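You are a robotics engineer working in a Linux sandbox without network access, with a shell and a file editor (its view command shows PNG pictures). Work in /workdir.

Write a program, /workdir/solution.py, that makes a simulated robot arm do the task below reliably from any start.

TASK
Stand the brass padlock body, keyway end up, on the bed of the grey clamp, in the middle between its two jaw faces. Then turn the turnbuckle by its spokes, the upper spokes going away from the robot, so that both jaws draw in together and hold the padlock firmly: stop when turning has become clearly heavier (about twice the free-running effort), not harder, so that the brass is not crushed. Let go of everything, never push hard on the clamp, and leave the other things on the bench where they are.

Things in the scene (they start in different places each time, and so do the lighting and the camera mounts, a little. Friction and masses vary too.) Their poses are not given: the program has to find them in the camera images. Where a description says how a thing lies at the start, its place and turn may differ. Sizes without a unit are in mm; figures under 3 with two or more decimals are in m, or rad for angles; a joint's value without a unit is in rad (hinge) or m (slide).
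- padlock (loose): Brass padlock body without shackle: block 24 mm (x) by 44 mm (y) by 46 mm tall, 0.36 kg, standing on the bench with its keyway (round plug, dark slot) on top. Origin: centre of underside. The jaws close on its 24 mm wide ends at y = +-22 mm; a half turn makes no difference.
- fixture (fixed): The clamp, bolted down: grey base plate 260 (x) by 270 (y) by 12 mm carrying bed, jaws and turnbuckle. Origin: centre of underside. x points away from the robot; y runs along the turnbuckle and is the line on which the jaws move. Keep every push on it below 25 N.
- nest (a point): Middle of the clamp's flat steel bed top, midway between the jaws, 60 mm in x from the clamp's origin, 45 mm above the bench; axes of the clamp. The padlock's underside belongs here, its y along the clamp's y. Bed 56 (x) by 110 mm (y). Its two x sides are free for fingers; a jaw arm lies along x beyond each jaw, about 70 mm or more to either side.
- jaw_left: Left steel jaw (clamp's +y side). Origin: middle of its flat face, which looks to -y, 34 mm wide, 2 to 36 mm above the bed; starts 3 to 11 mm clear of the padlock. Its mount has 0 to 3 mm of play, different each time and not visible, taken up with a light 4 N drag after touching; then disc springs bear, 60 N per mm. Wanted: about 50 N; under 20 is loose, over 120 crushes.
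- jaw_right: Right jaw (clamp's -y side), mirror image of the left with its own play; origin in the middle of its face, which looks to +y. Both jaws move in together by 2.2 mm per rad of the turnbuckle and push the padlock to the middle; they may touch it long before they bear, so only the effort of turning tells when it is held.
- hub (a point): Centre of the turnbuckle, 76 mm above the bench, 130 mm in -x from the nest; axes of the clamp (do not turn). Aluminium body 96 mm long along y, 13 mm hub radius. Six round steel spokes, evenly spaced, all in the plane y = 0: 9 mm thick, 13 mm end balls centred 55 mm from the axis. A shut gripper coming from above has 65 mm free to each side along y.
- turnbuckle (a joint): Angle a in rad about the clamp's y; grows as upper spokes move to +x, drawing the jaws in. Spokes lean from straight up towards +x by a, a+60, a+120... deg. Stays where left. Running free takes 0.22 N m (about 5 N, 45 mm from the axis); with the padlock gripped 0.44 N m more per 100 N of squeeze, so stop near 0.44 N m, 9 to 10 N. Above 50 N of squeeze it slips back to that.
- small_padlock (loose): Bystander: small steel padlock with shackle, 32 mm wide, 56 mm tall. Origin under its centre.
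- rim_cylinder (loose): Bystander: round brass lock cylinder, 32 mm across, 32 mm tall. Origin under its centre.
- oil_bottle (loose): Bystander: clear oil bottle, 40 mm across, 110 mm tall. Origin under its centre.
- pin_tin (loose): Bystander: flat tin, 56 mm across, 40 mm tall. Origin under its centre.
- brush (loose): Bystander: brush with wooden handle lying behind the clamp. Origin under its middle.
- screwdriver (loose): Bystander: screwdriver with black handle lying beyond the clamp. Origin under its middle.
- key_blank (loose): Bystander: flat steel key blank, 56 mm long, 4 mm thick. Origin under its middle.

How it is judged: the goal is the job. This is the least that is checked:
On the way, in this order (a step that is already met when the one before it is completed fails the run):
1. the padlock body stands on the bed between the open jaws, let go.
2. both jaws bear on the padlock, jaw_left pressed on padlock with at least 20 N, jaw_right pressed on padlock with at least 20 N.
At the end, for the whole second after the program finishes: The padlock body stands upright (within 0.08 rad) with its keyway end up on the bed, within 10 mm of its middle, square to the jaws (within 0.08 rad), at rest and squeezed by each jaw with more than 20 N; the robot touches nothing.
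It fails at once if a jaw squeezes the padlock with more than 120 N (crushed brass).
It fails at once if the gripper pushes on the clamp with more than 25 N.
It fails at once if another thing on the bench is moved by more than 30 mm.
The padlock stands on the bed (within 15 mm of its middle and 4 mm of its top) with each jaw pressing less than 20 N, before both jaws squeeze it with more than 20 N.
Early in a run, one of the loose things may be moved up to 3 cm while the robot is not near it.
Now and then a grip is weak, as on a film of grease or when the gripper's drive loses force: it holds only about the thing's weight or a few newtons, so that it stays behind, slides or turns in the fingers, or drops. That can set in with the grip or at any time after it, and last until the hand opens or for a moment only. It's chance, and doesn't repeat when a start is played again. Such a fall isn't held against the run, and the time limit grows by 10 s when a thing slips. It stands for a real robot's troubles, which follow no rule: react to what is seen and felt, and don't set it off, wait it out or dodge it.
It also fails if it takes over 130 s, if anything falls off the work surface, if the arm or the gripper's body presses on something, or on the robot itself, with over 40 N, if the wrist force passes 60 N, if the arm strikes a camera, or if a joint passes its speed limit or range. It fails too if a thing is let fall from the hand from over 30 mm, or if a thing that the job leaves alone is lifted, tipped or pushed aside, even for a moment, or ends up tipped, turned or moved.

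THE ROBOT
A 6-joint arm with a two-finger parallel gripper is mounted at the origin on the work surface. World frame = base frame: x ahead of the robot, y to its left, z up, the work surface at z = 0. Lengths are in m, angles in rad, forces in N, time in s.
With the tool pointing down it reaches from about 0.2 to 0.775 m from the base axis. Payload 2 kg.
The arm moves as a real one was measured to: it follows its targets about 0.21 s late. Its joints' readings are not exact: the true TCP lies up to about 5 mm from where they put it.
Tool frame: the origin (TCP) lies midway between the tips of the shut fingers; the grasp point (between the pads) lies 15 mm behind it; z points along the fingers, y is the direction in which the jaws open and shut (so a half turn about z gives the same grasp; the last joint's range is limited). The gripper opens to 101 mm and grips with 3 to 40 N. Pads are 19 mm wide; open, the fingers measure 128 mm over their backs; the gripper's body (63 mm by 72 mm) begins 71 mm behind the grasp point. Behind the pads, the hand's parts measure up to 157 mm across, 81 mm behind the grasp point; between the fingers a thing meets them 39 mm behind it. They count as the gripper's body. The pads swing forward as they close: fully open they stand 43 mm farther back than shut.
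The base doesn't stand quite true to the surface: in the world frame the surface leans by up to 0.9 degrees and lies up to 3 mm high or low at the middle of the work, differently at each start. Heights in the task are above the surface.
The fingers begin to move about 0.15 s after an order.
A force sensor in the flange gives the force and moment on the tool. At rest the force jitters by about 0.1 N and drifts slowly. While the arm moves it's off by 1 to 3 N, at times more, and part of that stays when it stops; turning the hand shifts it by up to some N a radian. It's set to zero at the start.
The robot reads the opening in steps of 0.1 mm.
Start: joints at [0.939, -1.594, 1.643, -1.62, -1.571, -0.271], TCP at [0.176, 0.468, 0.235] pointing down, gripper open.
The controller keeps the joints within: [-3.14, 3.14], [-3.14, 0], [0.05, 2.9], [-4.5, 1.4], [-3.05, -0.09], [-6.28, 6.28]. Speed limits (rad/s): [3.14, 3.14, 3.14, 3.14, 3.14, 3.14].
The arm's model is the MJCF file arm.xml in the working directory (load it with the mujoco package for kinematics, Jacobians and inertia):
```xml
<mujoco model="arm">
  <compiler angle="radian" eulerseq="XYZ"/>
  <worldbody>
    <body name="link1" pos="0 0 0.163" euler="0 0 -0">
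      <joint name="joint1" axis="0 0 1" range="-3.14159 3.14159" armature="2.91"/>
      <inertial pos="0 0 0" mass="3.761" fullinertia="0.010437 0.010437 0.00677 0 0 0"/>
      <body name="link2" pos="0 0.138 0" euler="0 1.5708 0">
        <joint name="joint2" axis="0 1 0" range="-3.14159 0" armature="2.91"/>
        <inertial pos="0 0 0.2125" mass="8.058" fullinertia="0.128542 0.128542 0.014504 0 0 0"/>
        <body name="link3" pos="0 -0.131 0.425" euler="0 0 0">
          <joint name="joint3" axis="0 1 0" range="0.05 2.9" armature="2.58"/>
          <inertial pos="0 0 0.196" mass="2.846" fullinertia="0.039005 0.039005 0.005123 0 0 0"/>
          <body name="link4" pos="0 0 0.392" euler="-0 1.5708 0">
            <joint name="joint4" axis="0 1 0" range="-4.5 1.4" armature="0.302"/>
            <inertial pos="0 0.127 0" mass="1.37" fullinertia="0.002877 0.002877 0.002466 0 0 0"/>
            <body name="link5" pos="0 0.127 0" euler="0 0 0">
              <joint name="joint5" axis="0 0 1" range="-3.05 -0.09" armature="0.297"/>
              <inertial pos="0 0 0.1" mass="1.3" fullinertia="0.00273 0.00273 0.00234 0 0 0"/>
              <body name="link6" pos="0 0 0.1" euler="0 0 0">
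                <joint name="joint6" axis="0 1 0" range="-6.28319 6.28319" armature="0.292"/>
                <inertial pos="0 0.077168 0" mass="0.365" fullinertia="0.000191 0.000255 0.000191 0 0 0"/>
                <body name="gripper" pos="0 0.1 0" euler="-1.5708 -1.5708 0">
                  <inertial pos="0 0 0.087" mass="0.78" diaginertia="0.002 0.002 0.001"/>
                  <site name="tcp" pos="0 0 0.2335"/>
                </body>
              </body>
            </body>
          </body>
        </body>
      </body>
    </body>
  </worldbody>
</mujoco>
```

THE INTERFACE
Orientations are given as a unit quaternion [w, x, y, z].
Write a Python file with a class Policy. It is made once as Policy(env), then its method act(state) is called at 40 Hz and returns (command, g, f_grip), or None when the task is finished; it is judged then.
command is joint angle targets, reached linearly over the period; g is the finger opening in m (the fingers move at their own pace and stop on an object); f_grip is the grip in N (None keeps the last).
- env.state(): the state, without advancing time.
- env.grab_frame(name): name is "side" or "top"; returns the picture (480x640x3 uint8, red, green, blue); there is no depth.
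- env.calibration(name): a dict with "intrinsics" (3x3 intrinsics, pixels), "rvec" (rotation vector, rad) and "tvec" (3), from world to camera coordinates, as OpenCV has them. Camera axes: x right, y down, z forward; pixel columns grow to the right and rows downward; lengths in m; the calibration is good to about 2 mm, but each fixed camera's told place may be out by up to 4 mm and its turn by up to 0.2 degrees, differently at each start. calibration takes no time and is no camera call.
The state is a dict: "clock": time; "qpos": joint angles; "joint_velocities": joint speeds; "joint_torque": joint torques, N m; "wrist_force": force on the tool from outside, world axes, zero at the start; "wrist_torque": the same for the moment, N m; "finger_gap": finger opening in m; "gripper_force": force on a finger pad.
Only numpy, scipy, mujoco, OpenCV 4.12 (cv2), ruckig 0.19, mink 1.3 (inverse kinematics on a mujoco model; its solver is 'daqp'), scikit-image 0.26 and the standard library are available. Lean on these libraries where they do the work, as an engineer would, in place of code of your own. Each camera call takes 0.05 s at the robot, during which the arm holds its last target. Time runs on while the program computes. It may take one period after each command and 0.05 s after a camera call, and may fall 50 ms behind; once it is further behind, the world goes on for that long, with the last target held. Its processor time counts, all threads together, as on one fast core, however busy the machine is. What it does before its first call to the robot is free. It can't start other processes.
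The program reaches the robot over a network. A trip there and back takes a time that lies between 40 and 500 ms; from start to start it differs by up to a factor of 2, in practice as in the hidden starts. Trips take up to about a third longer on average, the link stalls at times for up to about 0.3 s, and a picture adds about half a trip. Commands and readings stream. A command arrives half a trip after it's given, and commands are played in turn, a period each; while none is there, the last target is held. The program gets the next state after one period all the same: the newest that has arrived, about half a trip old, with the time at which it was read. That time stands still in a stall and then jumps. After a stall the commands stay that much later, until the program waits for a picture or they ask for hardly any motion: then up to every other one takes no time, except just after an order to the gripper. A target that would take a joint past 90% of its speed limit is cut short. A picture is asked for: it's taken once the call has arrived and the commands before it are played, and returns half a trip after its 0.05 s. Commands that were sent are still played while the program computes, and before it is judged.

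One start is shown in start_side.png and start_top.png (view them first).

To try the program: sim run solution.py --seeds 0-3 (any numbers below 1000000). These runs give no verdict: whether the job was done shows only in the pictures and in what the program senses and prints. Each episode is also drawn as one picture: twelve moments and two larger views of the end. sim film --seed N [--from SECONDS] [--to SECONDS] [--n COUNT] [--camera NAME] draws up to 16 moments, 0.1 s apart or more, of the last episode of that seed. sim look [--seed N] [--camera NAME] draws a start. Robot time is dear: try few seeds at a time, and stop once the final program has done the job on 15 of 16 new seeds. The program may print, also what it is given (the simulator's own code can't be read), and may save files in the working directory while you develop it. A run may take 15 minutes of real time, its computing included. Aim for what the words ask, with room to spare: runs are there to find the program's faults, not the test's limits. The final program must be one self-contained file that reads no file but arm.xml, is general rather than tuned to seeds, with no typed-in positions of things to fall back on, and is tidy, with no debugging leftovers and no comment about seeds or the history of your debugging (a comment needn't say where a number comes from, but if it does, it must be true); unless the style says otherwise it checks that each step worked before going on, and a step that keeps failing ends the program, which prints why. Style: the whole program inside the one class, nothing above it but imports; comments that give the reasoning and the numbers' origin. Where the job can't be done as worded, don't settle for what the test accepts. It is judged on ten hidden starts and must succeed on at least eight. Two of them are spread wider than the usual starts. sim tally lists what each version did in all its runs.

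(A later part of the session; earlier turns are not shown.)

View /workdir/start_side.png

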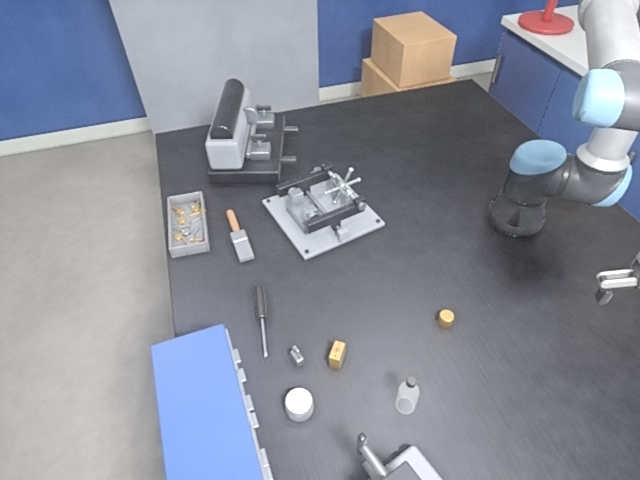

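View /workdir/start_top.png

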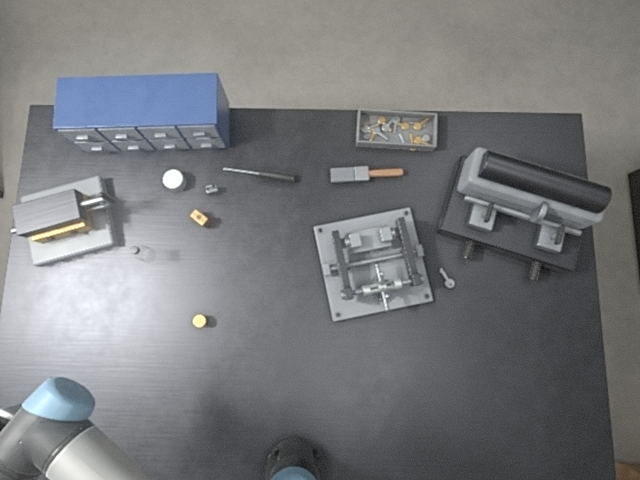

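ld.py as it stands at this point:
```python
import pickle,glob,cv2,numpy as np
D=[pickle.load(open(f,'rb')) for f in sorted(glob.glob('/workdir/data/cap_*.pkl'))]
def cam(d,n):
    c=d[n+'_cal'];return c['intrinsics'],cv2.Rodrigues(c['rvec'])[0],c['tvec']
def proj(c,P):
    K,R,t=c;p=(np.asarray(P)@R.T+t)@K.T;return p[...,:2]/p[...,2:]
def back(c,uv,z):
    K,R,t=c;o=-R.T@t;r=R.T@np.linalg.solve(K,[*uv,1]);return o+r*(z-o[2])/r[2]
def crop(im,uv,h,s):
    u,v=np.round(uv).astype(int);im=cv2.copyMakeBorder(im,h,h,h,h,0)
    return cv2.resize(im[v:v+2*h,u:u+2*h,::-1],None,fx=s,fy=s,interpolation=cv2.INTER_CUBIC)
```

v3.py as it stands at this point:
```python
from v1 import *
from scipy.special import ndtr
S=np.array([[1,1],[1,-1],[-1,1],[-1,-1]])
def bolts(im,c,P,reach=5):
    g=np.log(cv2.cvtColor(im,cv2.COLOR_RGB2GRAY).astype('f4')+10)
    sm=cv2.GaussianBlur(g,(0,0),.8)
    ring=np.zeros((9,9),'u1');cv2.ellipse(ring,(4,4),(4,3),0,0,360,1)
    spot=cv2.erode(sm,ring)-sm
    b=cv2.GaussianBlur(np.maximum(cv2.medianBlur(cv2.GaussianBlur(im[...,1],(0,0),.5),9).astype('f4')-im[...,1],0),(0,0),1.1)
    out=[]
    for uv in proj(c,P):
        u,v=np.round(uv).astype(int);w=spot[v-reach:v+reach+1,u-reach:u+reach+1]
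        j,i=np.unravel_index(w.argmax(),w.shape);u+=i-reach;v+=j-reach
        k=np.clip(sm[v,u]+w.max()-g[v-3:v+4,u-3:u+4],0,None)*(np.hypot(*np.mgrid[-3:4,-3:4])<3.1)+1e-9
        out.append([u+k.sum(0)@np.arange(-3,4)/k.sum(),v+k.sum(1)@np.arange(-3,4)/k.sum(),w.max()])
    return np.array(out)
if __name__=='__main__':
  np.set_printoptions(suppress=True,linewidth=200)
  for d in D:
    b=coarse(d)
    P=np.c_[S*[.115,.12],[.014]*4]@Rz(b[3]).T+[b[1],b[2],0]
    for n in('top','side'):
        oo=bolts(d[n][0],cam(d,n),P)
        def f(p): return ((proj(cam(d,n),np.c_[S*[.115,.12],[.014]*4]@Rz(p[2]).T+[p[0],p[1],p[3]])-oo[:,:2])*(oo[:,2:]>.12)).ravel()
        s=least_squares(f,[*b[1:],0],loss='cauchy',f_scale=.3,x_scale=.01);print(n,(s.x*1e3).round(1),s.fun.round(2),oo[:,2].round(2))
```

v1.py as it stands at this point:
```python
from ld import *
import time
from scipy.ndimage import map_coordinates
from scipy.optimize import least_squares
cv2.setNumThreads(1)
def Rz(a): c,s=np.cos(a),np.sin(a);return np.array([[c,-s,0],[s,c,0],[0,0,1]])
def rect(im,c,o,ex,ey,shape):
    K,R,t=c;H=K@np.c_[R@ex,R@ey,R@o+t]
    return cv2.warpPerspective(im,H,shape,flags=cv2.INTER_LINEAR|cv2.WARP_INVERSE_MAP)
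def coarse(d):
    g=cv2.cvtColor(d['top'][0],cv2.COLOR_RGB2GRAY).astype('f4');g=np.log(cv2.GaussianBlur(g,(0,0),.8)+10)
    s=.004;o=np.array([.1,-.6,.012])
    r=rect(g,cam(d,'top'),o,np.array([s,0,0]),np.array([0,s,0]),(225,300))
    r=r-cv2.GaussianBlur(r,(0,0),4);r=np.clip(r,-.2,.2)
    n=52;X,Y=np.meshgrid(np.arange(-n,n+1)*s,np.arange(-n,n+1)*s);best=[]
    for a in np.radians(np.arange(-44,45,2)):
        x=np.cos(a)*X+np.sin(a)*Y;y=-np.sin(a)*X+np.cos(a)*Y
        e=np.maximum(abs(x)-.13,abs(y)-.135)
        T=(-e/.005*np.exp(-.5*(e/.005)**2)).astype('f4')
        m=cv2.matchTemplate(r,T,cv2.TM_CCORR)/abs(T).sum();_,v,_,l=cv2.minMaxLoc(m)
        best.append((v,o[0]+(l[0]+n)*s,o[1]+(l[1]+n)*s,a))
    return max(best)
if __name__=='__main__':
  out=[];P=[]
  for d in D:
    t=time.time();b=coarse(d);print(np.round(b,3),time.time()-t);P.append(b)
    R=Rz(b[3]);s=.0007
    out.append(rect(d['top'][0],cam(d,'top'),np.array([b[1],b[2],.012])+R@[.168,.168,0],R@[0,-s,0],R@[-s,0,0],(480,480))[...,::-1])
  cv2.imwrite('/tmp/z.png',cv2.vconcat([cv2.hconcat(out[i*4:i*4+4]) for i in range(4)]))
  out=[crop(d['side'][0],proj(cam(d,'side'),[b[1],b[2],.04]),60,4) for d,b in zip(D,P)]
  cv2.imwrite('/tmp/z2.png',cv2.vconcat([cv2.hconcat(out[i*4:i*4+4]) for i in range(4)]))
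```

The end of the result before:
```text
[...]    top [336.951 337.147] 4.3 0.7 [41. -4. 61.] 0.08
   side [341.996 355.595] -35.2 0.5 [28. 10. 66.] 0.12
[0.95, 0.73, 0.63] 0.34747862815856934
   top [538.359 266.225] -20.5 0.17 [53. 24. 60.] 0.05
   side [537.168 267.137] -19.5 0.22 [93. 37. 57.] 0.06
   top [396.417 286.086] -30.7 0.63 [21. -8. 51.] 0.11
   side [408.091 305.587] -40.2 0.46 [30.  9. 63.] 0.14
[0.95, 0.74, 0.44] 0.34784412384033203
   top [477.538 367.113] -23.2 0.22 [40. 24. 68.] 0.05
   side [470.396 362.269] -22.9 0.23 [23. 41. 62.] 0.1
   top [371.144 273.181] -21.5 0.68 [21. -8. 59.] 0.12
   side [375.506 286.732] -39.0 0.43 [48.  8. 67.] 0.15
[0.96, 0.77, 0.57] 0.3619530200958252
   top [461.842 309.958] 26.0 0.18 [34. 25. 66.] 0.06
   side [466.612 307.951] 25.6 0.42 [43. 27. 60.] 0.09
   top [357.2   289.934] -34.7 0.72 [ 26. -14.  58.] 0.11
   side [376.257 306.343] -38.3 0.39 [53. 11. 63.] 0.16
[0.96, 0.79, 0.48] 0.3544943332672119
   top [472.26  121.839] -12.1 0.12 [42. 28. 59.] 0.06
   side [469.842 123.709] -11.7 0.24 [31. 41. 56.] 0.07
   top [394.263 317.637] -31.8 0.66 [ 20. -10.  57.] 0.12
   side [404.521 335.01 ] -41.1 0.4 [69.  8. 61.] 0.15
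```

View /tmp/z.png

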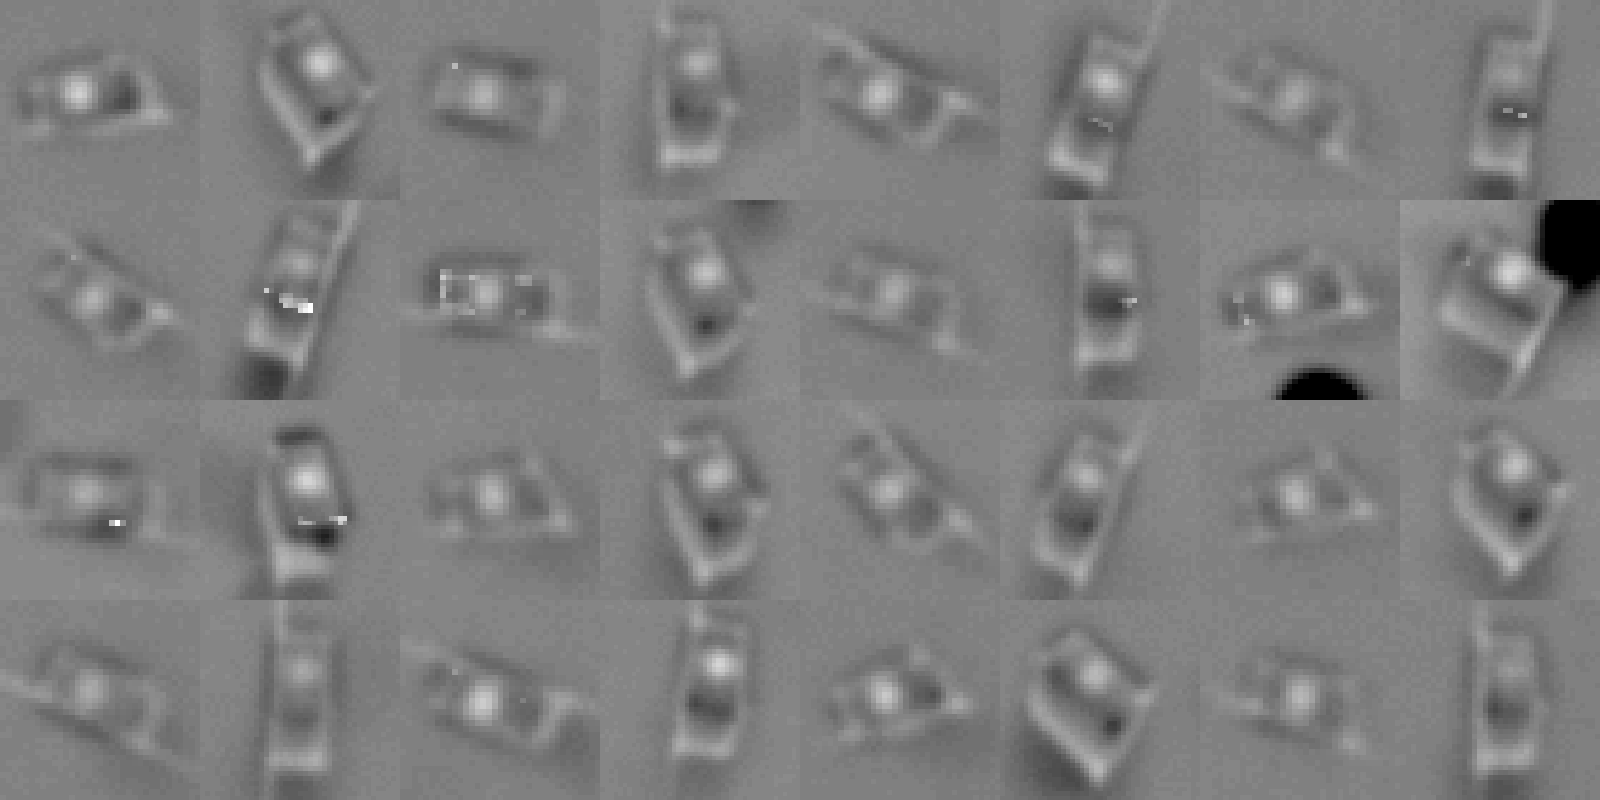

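```bash
cd /workdir; python - <<'E'
import re
src=""
for f in ("ld.py","v1.py","v3.py","v4.py"):
    s=open(f).read().split("if __name__")[0]
    s=re.sub(r"^from (ld|v\d) import \*\n","",s,flags=re.M); s=re.sub(r"^D=.*\n","",s,flags=re.M); src+=s
open("exlib.py","w").write(src)
E
cat > exbody.py <<'E'
import mujoco, mink, ruckig
F=np.array([[0,1,0],[1,0,0],[0,0,-1.]])
class Policy:
    def __init__(s,env):
        s.env=env;s.m=mujoco.MjModel.from_xml_path('arm.xml');s.cfg=mink.Configuration(s.m);s.fkc=mink.Configuration(s.m)
        s.task=mink.FrameTask('tcp','site',1,.3);s.st=env.state();s.cfg.update(s.st['qpos']);s.p,s.R=s.fk(s.st['qpos']);s.g=.1;s.f=30
        s.log=[];s.pics=[];s.tag='';s.gen=s.run()
    def fk(s,q):
        s.fkc.update(q);T=s.fkc.get_transform_frame_to_world('tcp','site');return T.translation(),T.rotation().as_matrix()@F
    def cmd(s,p,R):
        s.p,s.R=p,R;s.task.set_target(mink.SE3.from_rotation_and_translation(mink.SO3.from_matrix(R@F),p))
        for _ in range(2): s.cfg.integrate_inplace(mink.solve_ik(s.cfg,[s.task],.025,'daqp',1e-8),.025)
        return s.cfg.q.copy(),s.g,s.f
    def move(s,p,R=None,v=.3,a=.6,stop=None):
        R=s.R if R is None else R;p0,R0=s.p,s.R;w=Rot.from_matrix(R@R0.T).as_rotvec();L=max(np.linalg.norm(p-p0),np.linalg.norm(w)*.25,1e-5)
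        i=ruckig.InputParameter(1);i.target_position=[L];i.max_velocity=[v];i.max_acceleration=[a];i.max_jerk=[4];T=ruckig.Trajectory(1);ruckig.Ruckig(1).calculate(i,T)
        for t in np.arange(.025,T.duration+.025,.025):
            u=T.at_time(min(t,T.duration))[0][0]/L;yield s.cmd(p0+u*(p-p0),Rot.from_rotvec(u*w).as_matrix()@R0)
            if stop and stop(): return True
    def wait(s,t):
        for _ in range(int(t*40)): yield s.cmd(s.p,s.R)
    def pic(s,*names):
        for n in names:
            im=s.env.grab_frame(n);st=s.env.state();s.pics.append((s.tag,n,im,s.fk(st['qpos']),st))
    def act(s,st):
        s.st=st;c=next(s.gen,None)
        s.log.append((s.tag,st,s.p,s.fk(st['qpos'])[0]))
        if c is None: pickle.dump((s.d,s.log,s.pics,s.info),open('data/ex_%d.pkl'%time.time_ns(),'wb'))
        return c
    def run(s):
        d=s.d={}
        for n in('top','side'): d[n]=[s.env.grab_frame(n)];d[n+'_cal']=s.env.calibration(n)
        b=coarse(d);P=np.c_[S*[.115,.12],[.014]*4]@Rz(b[3]).T+[b[1],b[2],0];oo=bolts(d['top'][0],cam(d,'top'),P)
        c=least_squares(lambda p:(proj(cam(d,'top'),np.c_[S*[.115,.12],[.014]*4]@Rz(p[2]).T+[p[0],p[1],0])-oo[:,:2]).ravel(),b[1:]).x
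        Rc=Rz(c[2]);C=lambda x,y,z:np.r_[c[:2],0]+Rc@[x,y,z]
        v,p,a=cands(d)[0];p,a=fit(d['top'][0],cam(d,'top'),p,a)[:2];s.info=(c,p,a);print(c,p,a,s.R)
        hy=np.arctan2(s.R[1,0],s.R[0,0]);k=np.round((hy-a)/np.pi)*np.pi;Z=np.array([0,0,1.])
        s.g=.05;s.tag='hover';yield from s.move(np.r_[p[:2],.16],Rz(a+k));yield from s.move(np.r_[p[:2],.07]);yield from s.wait(.6);s.pic('side','top')
        s.tag='down';yield from s.move(np.r_[p[:2],.016],v=.08);yield from s.wait(.6);s.pic('side')
        s.tag='grip';s.g=0;yield from s.wait(1.5);s.pic('side')
        s.tag='lift';yield from s.move(np.r_[p[:2],.036],v=.08);yield from s.wait(1);s.pic('side','top');yield from s.move(np.r_[p[:2],.17])
        s.tag='carry';yield from s.move(C(.06,0,.17),Rz(c[2]+k));yield from s.move(C(.06,0,.125));yield from s.wait(1);s.pic('side','top')
        s.tag='tilt';yield from s.move(C(.06,0,.135),Rc@Rot.from_rotvec([.45,0,0]).as_matrix()@Rz(k));yield from s.wait(1);s.pic('side','top')
        s.tag='untilt';yield from s.move(C(.06,0,.105),Rz(c[2]+k));yield from s.wait(1);s.pic('side')
        s.tag='set';f0=s.st['wrist_force'][2]
        yield from s.move(C(.06,0,.05),v=.004,stop=lambda:s.st['wrist_force'][2]-f0>3.5);s.tag='held';yield from s.wait(1);s.pic('side')
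        s.tag='open';s.g=.045;yield from s.wait(1.2);yield from s.move(C(.06,0,.17));s.g=0
        s.tag='shut';yield from s.move(C(-.07,0,.16));yield from s.wait(1);s.pic('side','top')
        s.tag='shut90';yield from s.move(C(-.07,0,.16),Rz(c[2]+k-np.pi/2));yield from s.wait(1);s.pic('side')
        s.tag='near';yield from s.move(np.array([.55,.4,.33]),Rz(c[2]+k-np.pi/2));yield from s.wait(.6);s.pic('side','top')
        s.tag='near2';yield from s.move(np.array([.55,.4,.33]),Rz(c[2]+k));yield from s.wait(.6);s.pic('side')
E
cat exlib.py exbody.py > ex.py; sim run ex.py --seeds 3; ls pics data
```

```text
seed 3: stopped at 6.43 s: the force at the wrist passed 60 N (6.43 s, 0.23 s of it while the program computed)
  peaks (forces smoothed over 0.04 s; joint_speed as a share of its limit): {'wrist_N': 63.13, 'joint_speed': 0.2}
  printed:
    [ 0.50027428 -0.14955561  0.03672135] [0.54348531 0.16200694 0.023     ] -0.4117145034684179 [[ 9.35615886e-01  3.53019707e-01 -4.22994997e-06]
     [-3.53019707e-01  9.35615886e-01  6.43048826e-06]
     [ 6.22769747e-06 -4.52321127e-06  1.00000000e+00]]
seed 3 drawn, picture: /workdir/pics/film_17_3.png
1 run
data:
cap_1799217225631649186.pkl
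cap_1799217225791898751.pkl
cap_1799217242762312874.pkl
cap_1799217242988242982.pkl
cap_1799217243472688993.pkl
cap_1799217244237387448.pkl
cap_1799217251509056433.pkl
cap_1799217251753674845.pkl
cap_1799217251885013057.pkl
cap_1799217254060527741.pkl
cap_1799217260683195881.pkl
cap_1799217261376725097.pkl
cap_1799217261660471964.pkl
cap_1799217264710830785.pkl
cap_1799217268147092223.pkl
cap_1799217268807062996.pkl

pics:
film_17_3.png
```

View /workdir/pics/film_17_3.png

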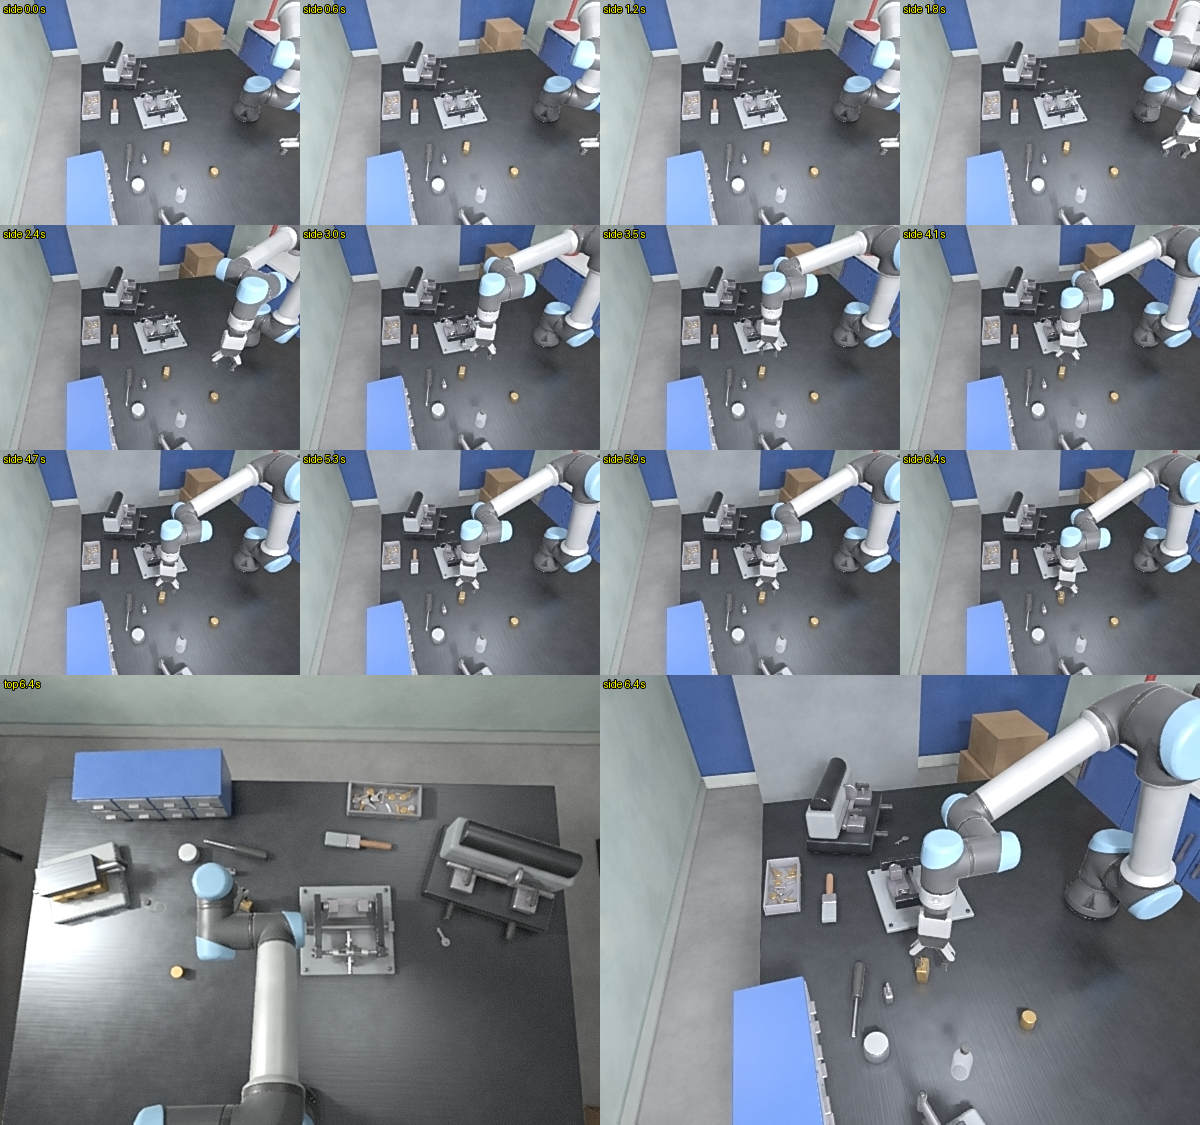

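```bash
cd /workdir; python - <<'E'
s=open('exbody.py').read()
s=s.replace("        s.g=.05;s.tag='hover';","        s.g=.05;yield from s.wait(3);d['top']=[s.env.grab_frame('top')];d['side']=[s.env.grab_frame('side')];v,p,a=cands(d)[0];p,a=fit(d['top'][0],cam(d,'top'),p,a)[:2];s.info=(c,p,a);print(p,a)\n        s.tag='hover';")
open('exbody.py','w').write(s)
E
cat exlib.py exbody.py > ex.py; sim run ex.py --seeds 3
cat > show.py <<'E'
from ld import *
import matplotlib;matplotlib.use('Agg');import matplotlib.pyplot as plt
E
python show.py; cat > show.py <<'E'
from ld import *
d,log,pics,info=pickle.load(open(sorted(glob.glob('data/ex_*'))[-1],'rb'))
o=[]
for tag,n,im,(p,R),st in pics:
    a=crop(im,proj(cam(d,n),p+[0,0,.02]),48,4).copy();cv2.putText(a,tag+' '+n,(5,20),0,.7,(0,255,255),2)
    u=(proj(cam(d,n),p)-np.round(proj(cam(d,n),p+[0,0,.02]))+48.5)*4;cv2.circle(a,u.astype(int),2,(0,0,255),-1);o.append(a)
while len(o)%5:o.append(o[0]*0)
cv2.imwrite('/tmp/z.png',cv2.vconcat([cv2.hconcat(o[i:i+5]) for i in range(0,len(o),5)]))
E
python show.py
```

View /tmp/z.png

```text
seed 3: stopped at 10.27 s: the force at the wrist passed 60 N (10.27 s, 0.3 s of it while the program computed)
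  peaks (forces smoothed over 0.04 s; joint_speed as a share of its limit): {'wrist_N': 63.2, 'joint_speed': 0.2}
  printed:
    [ 0.50027428 -0.14955561  0.03672135] [0.54348531 0.16200694 0.023     ] -0.4117145034684179 [[ 9.35615886e-01  3.53019707e-01 -4.22994997e-06]
     [-3.53019707e-01  9.35615886e-01  6.43048826e-06]
     [ 6.22769747e-06 -4.52321127e-06  1.00000000e+00]]
    [0.54345237 0.16199003 0.023     ] -0.4136686201816218
seed 3 drawn, picture: /workdir/pics/film_18_3.png
1 run
Traceback (most recent call last):
  File "/workdir/show.py", line 2, in <module>
    import matplotlib;matplotlib.use('Agg');import matplotlib.pyplot as plt
    ^^^^^^^^^^^^^^^^^
ModuleNotFoundError: No module named 'matplotlib'
Traceback (most recent call last):
  File "/workdir/show.py", line 2, in <module>
    d,log,pics,info=pickle.load(open(sorted(glob.glob('data/ex_*'))[-1],'rb'))
                                     ~~~~~~~~~~~~~~~~~~~~~~~~~~~~~~^^^^
IndexError: list index out of range
```

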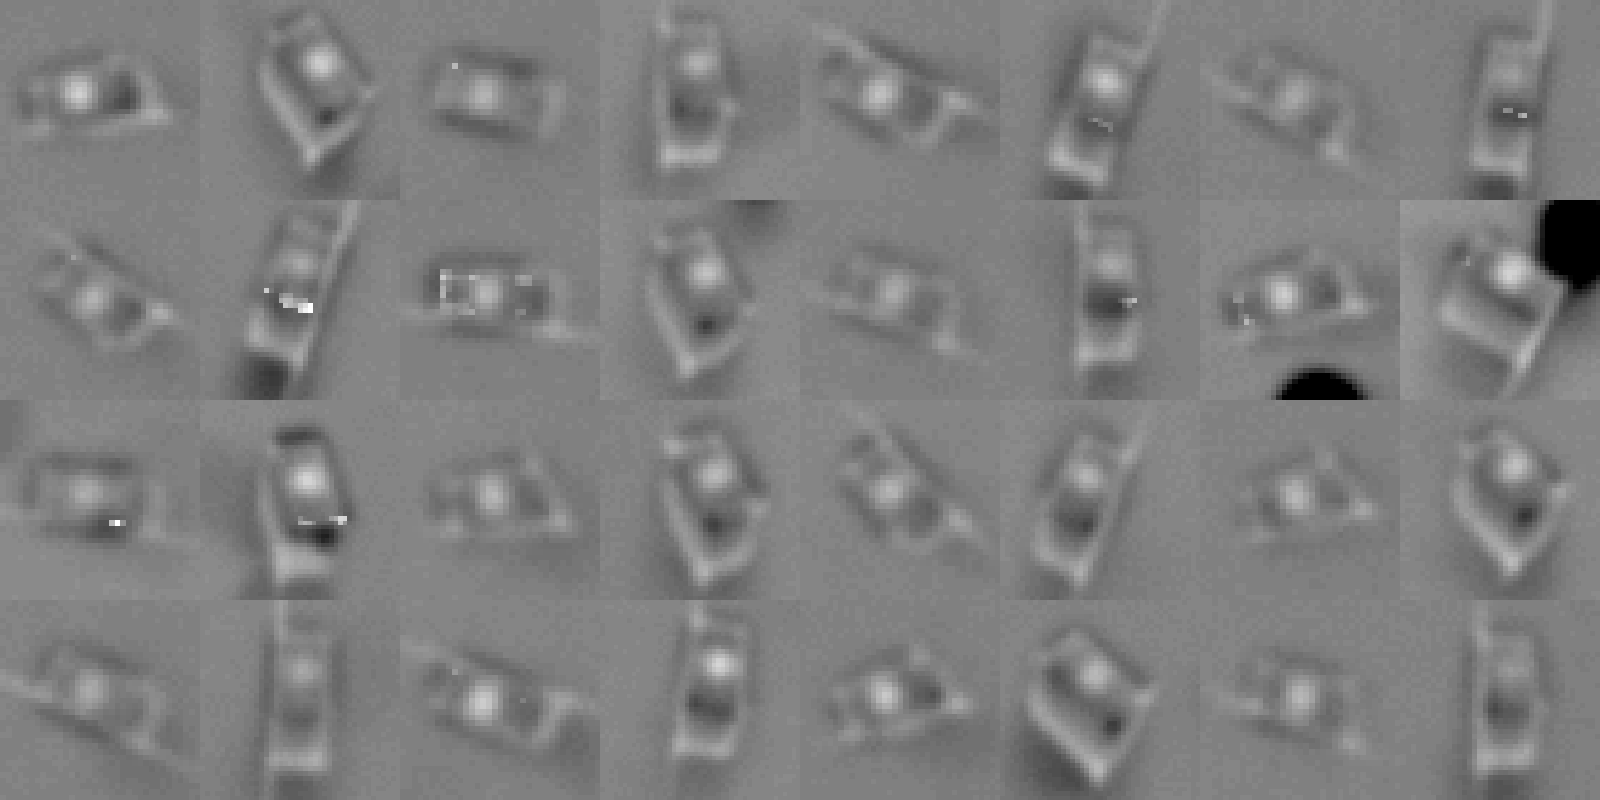

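```bash
cd /workdir; sim film --seed 3 --from 4.5 --to 8 --n 12 --camera side
```

```text
picture: /workdir/pics/part_0_3.png
```

View /workdir/pics/part_0_3.png

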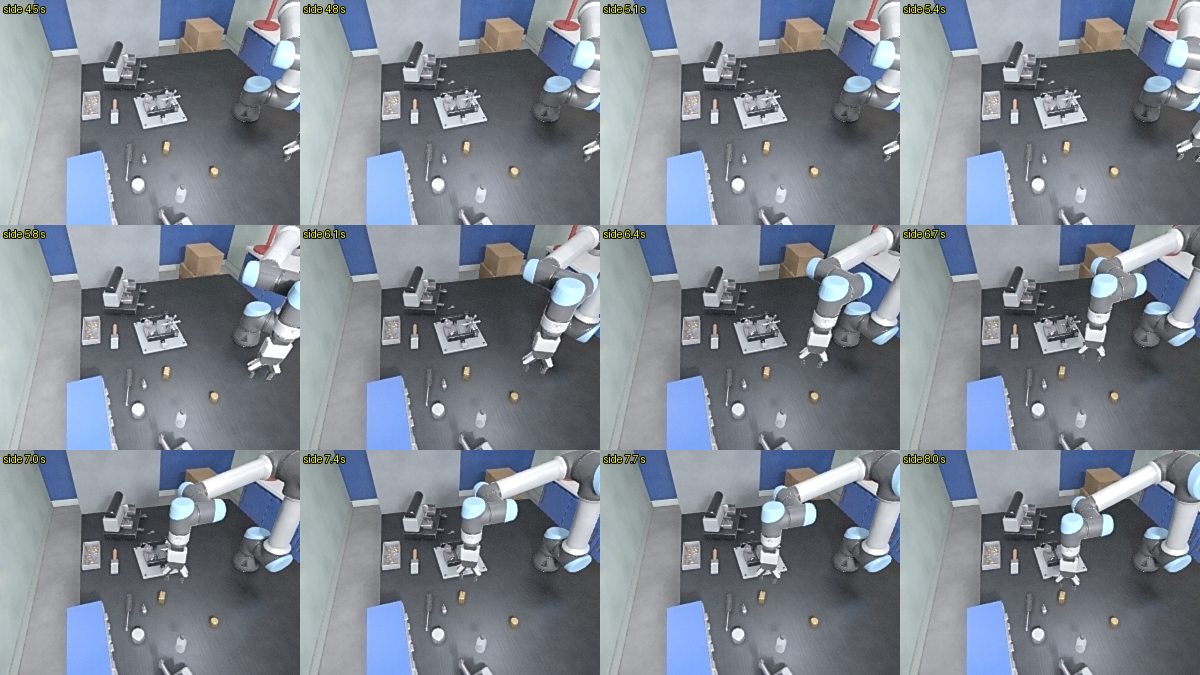

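```bash
cd /workdir; python - <<'E'
s=open('exbody.py').read()
i=s.index("        s.g=.05;yield from s.wait(3)");j=s.index("        s.tag='hover';")
s=s[:i]+"""        s.g=.05;yield from s.move(np.r_[p[:2],.16],Rz(a+k));yield from s.wait(.3);im=s.env.grab_frame('side')
        r0=fit(d['side'][0],cam(d,'side'),p,a);q=r0[0]
        ch=cv2.GaussianBlur(im[...,1].astype('f4')-im[...,2],(0,0),4);u=proj(cam(d,'side'),q).astype(int);l=cv2.minMaxLoc(ch[u[1]-22:u[1]+22,u[0]-22:u[0]+22])[3]
        q=back(cam(d,'side'),u+l-22,.03);q[2]=.023
        for _ in range(2): q,a=fit(im,cam(d,'side'),q,a)[:2]
        p=p+q-r0[0];print(p,a);s.info=(c,p,a)
"""+s[j:]
open('exbody.py','w').write(s)
E
cat exlib.py exbody.py > ex.py; sim run ex.py --seeds 3; python show.py
```

```text
seed 3: ran (52.98 s, 0.23 s of it while the program computed)
  peaks (forces smoothed over 0.04 s; joint_speed as a share of its limit): {'wrist_N': 16.19, 'joint_speed': 0.38}
  printed:
    [ 0.50027428 -0.14955561  0.03672135] [0.54348531 0.16200694 0.023     ] -0.4117145034684179 [[ 9.35615886e-01  3.53019707e-01 -4.22994997e-06]
     [-3.53019707e-01  9.35615886e-01  6.43048826e-06]
     [ 6.22769747e-06 -4.52321127e-06  1.00000000e+00]]
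    [0.56436286 0.15365056 0.023     ] -0.4332365287183417
seed 3 drawn, picture: /workdir/pics/film_19_3.png
1 run
```

View /tmp/z.png

```bash
cd /workdir; cat >> ld.py <<'E'
def plot(t,panels,tags=None,W=1800,Hh=260,fn='/tmp/p.png'):
    out=[];t=np.asarray(t);X=((t-t.min())/(np.ptp(t)+1e-9)*(W-70)+60).astype(int);cols=[(0,0,220),(0,160,0),(220,0,0),(0,0,0),(200,0,200),(0,160,200)]
    for name,Y in panels:
        Y=np.asarray(Y,float).reshape(len(t),-1);im=np.full((Hh,W,3),255,'u1');lo,hi=np.nanmin(Y),np.nanmax(Y)+1e-9;f=lambda y:(Hh-15-(y-lo)/(hi-lo)*(Hh-30))
        st=10**np.floor(np.log10((hi-lo)/3));st*=[1,2,5][int(np.searchsorted([10,20],(hi-lo)/st))]
        for y in np.arange(np.ceil(lo/st)*st,hi,st): cv2.line(im,(60,int(f(y))),(W,int(f(y))),(220,220,220));cv2.putText(im,'%.3g'%y,(2,int(f(y))+4),0,.4,(0,0,0))
        if tags is not None:
            for i in range(len(t)):
                if i==0 or tags[i]!=tags[i-1]: cv2.line(im,(X[i],0),(X[i],Hh),(180,180,180));cv2.putText(im,'%s %.1f'%(tags[i],t[i]),(X[i],Hh-3-12*(i%3)),0,.35,(90,90,90))
        for k in range(Y.shape[1]): cv2.polylines(im,[np.c_[X,f(Y[:,k])].astype('i4')],False,cols[k%6],1,cv2.LINE_AA)
        cv2.putText(im,name,(70,14),0,.5,(0,0,0));out.append(im)
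    cv2.imwrite(fn,cv2.vconcat(out))
E
cat > pl.py <<'E'
from ld import *
d,log,pics,info=pickle.load(open(sorted(glob.glob('data/ex_*'))[-1],'rb'))
g=lambda k:np.array([l[1][k] for l in log]);tags=[l[0] for l in log]
P=np.array([l[3] for l in log]);T=np.array([l[2] for l in log])
plot(g('clock'),[('F',g('wrist_force')),('M',g('wrist_torque')),('gap/gf',np.c_[g('finger_gap')*1e3,g('gripper_force')]),('err mm',np.clip((T-P)*1e3,-3,3)),('z',P[:,2])],tags)
E
python pl.py
```

View /tmp/p.png

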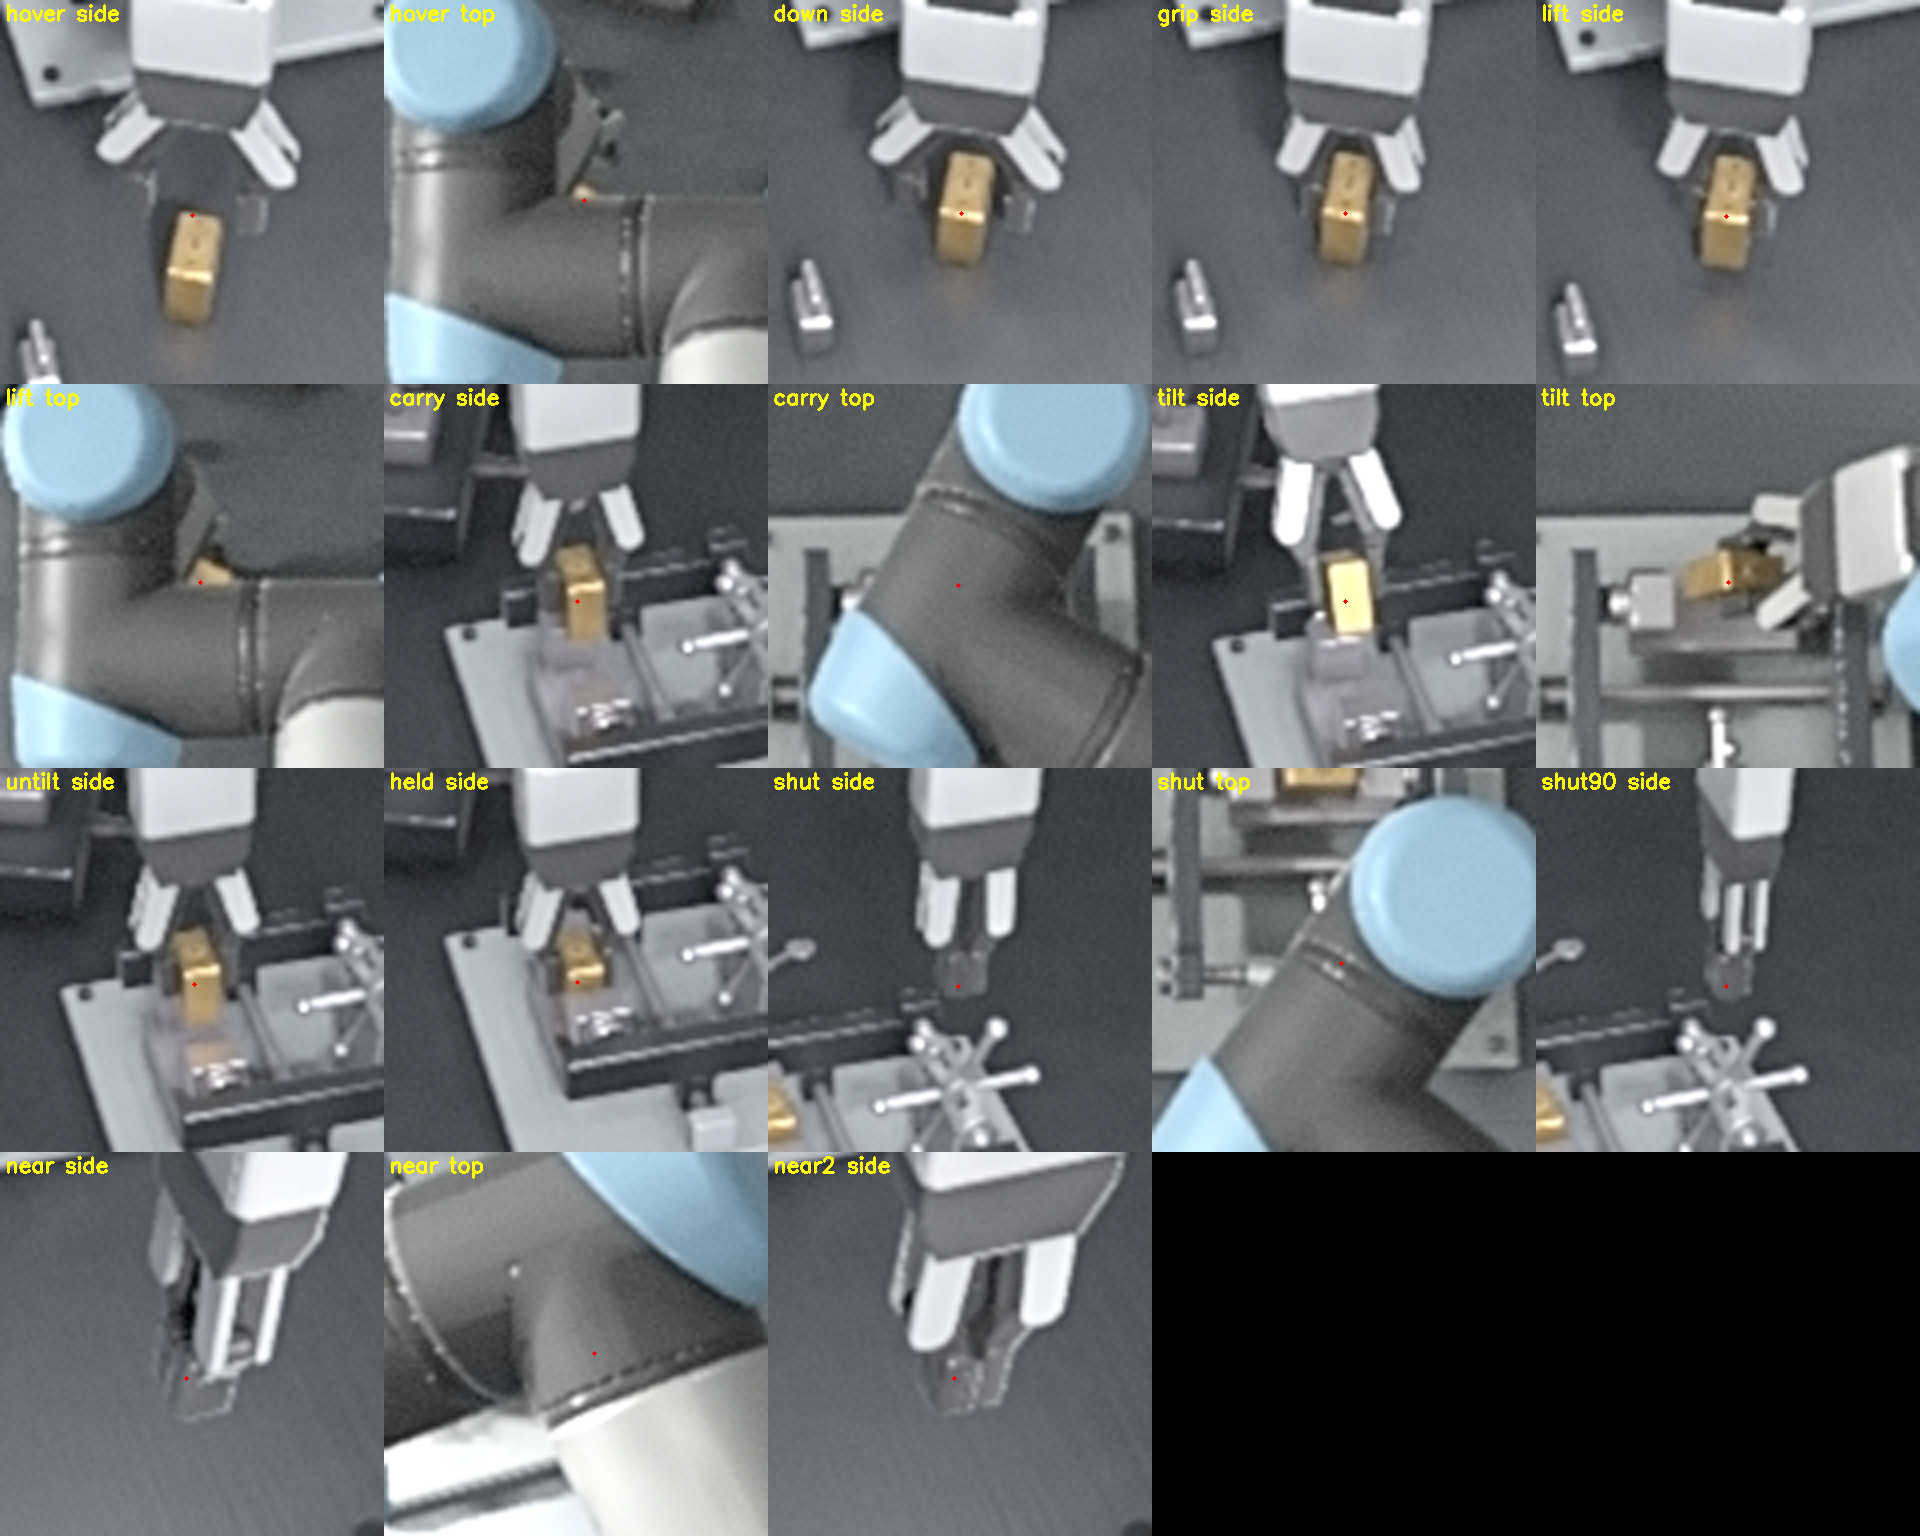

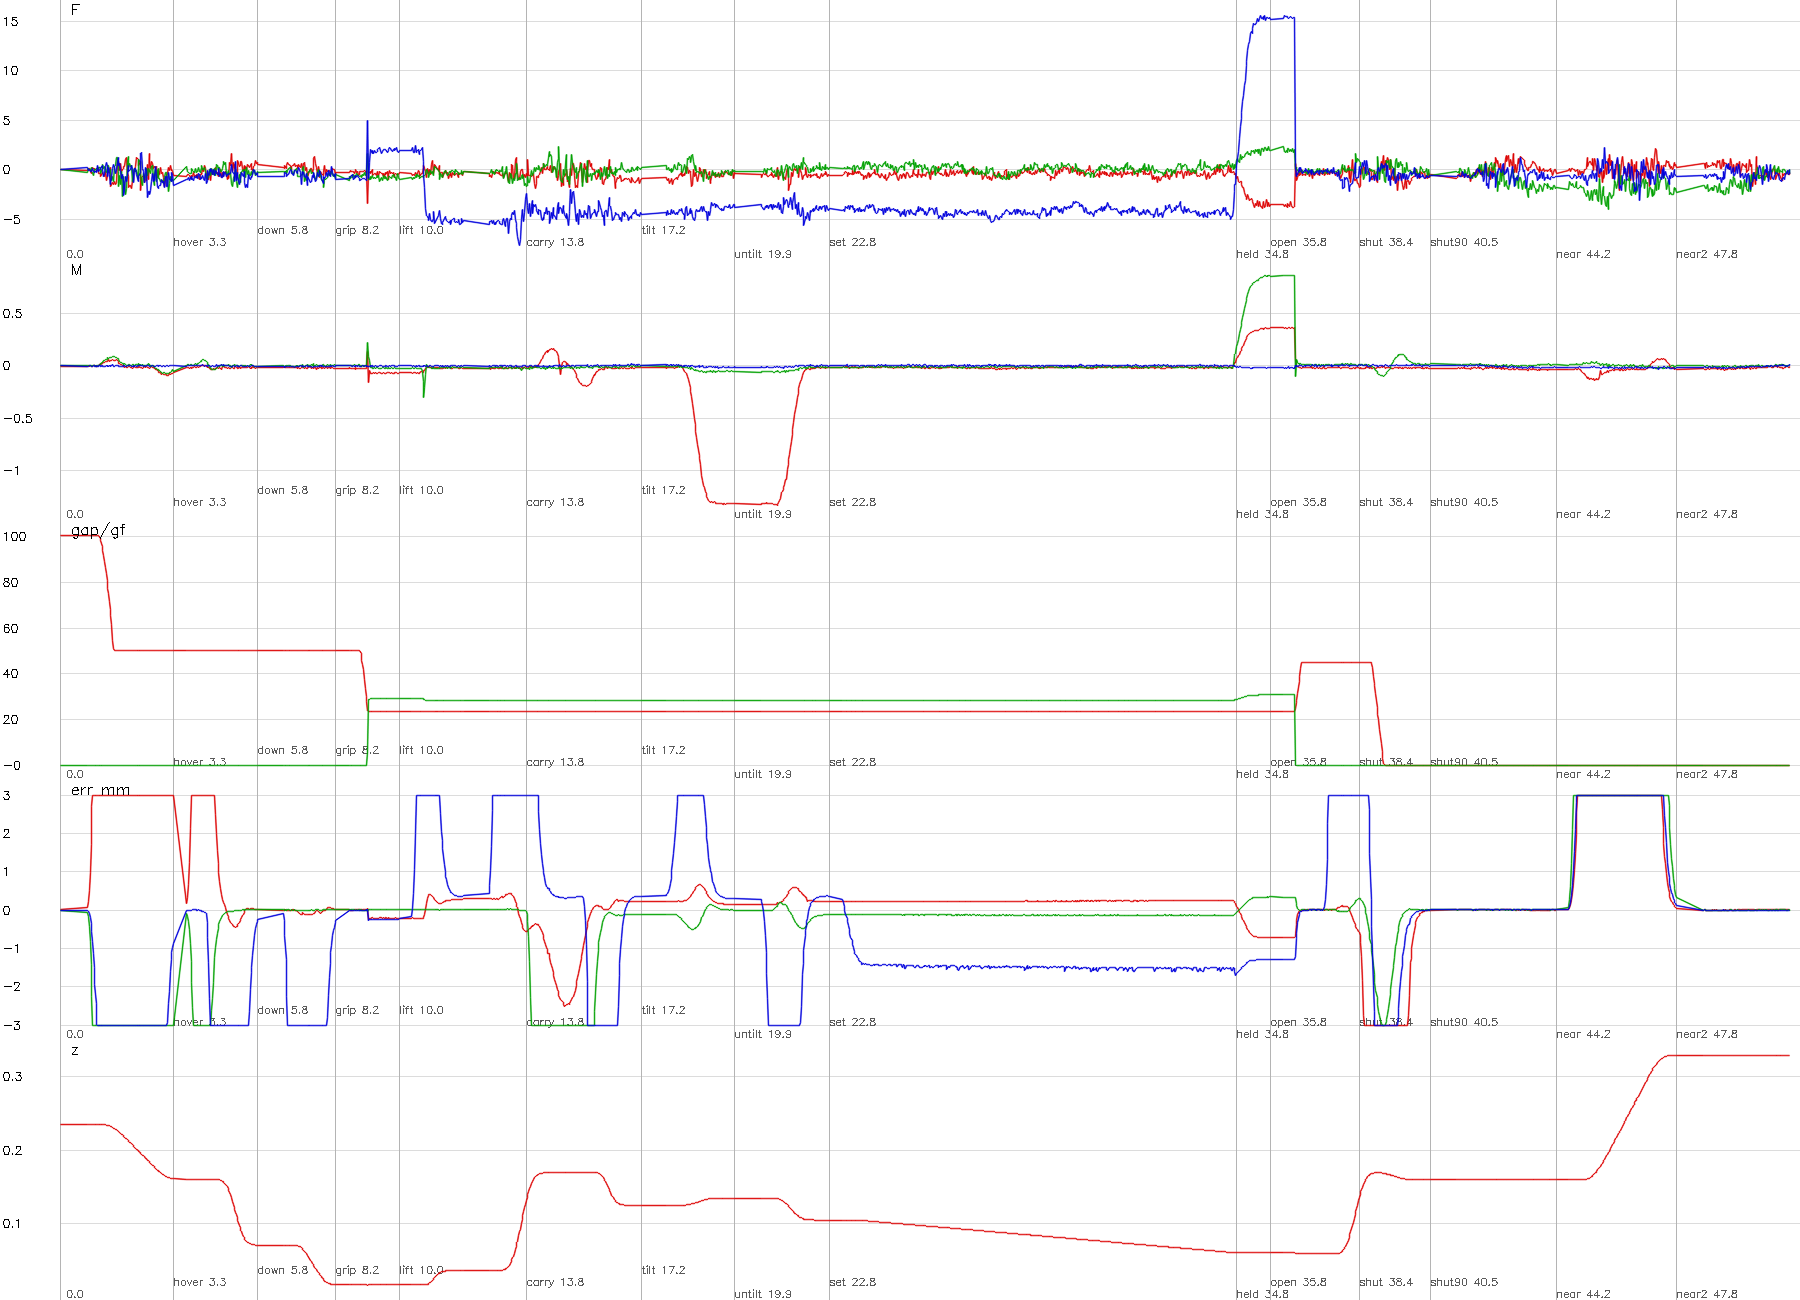

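```bash
cd /workdir; time sim look --seed 100 --camera top; for s in $(seq 101 159); do sim look --seed $s --camera top >/dev/null; done; ls pics | head -8; ls pics | wc -l
```

```text
picture: /workdir/pics/look_2.png
film_17_3.png
film_18_3.png
film_19_3.png
look_10.png
look_11.png
look_12.png
look_13.png
look_14.png
64

real	0m3.292s
user	0m0.044s
sys	0m0.008s
```

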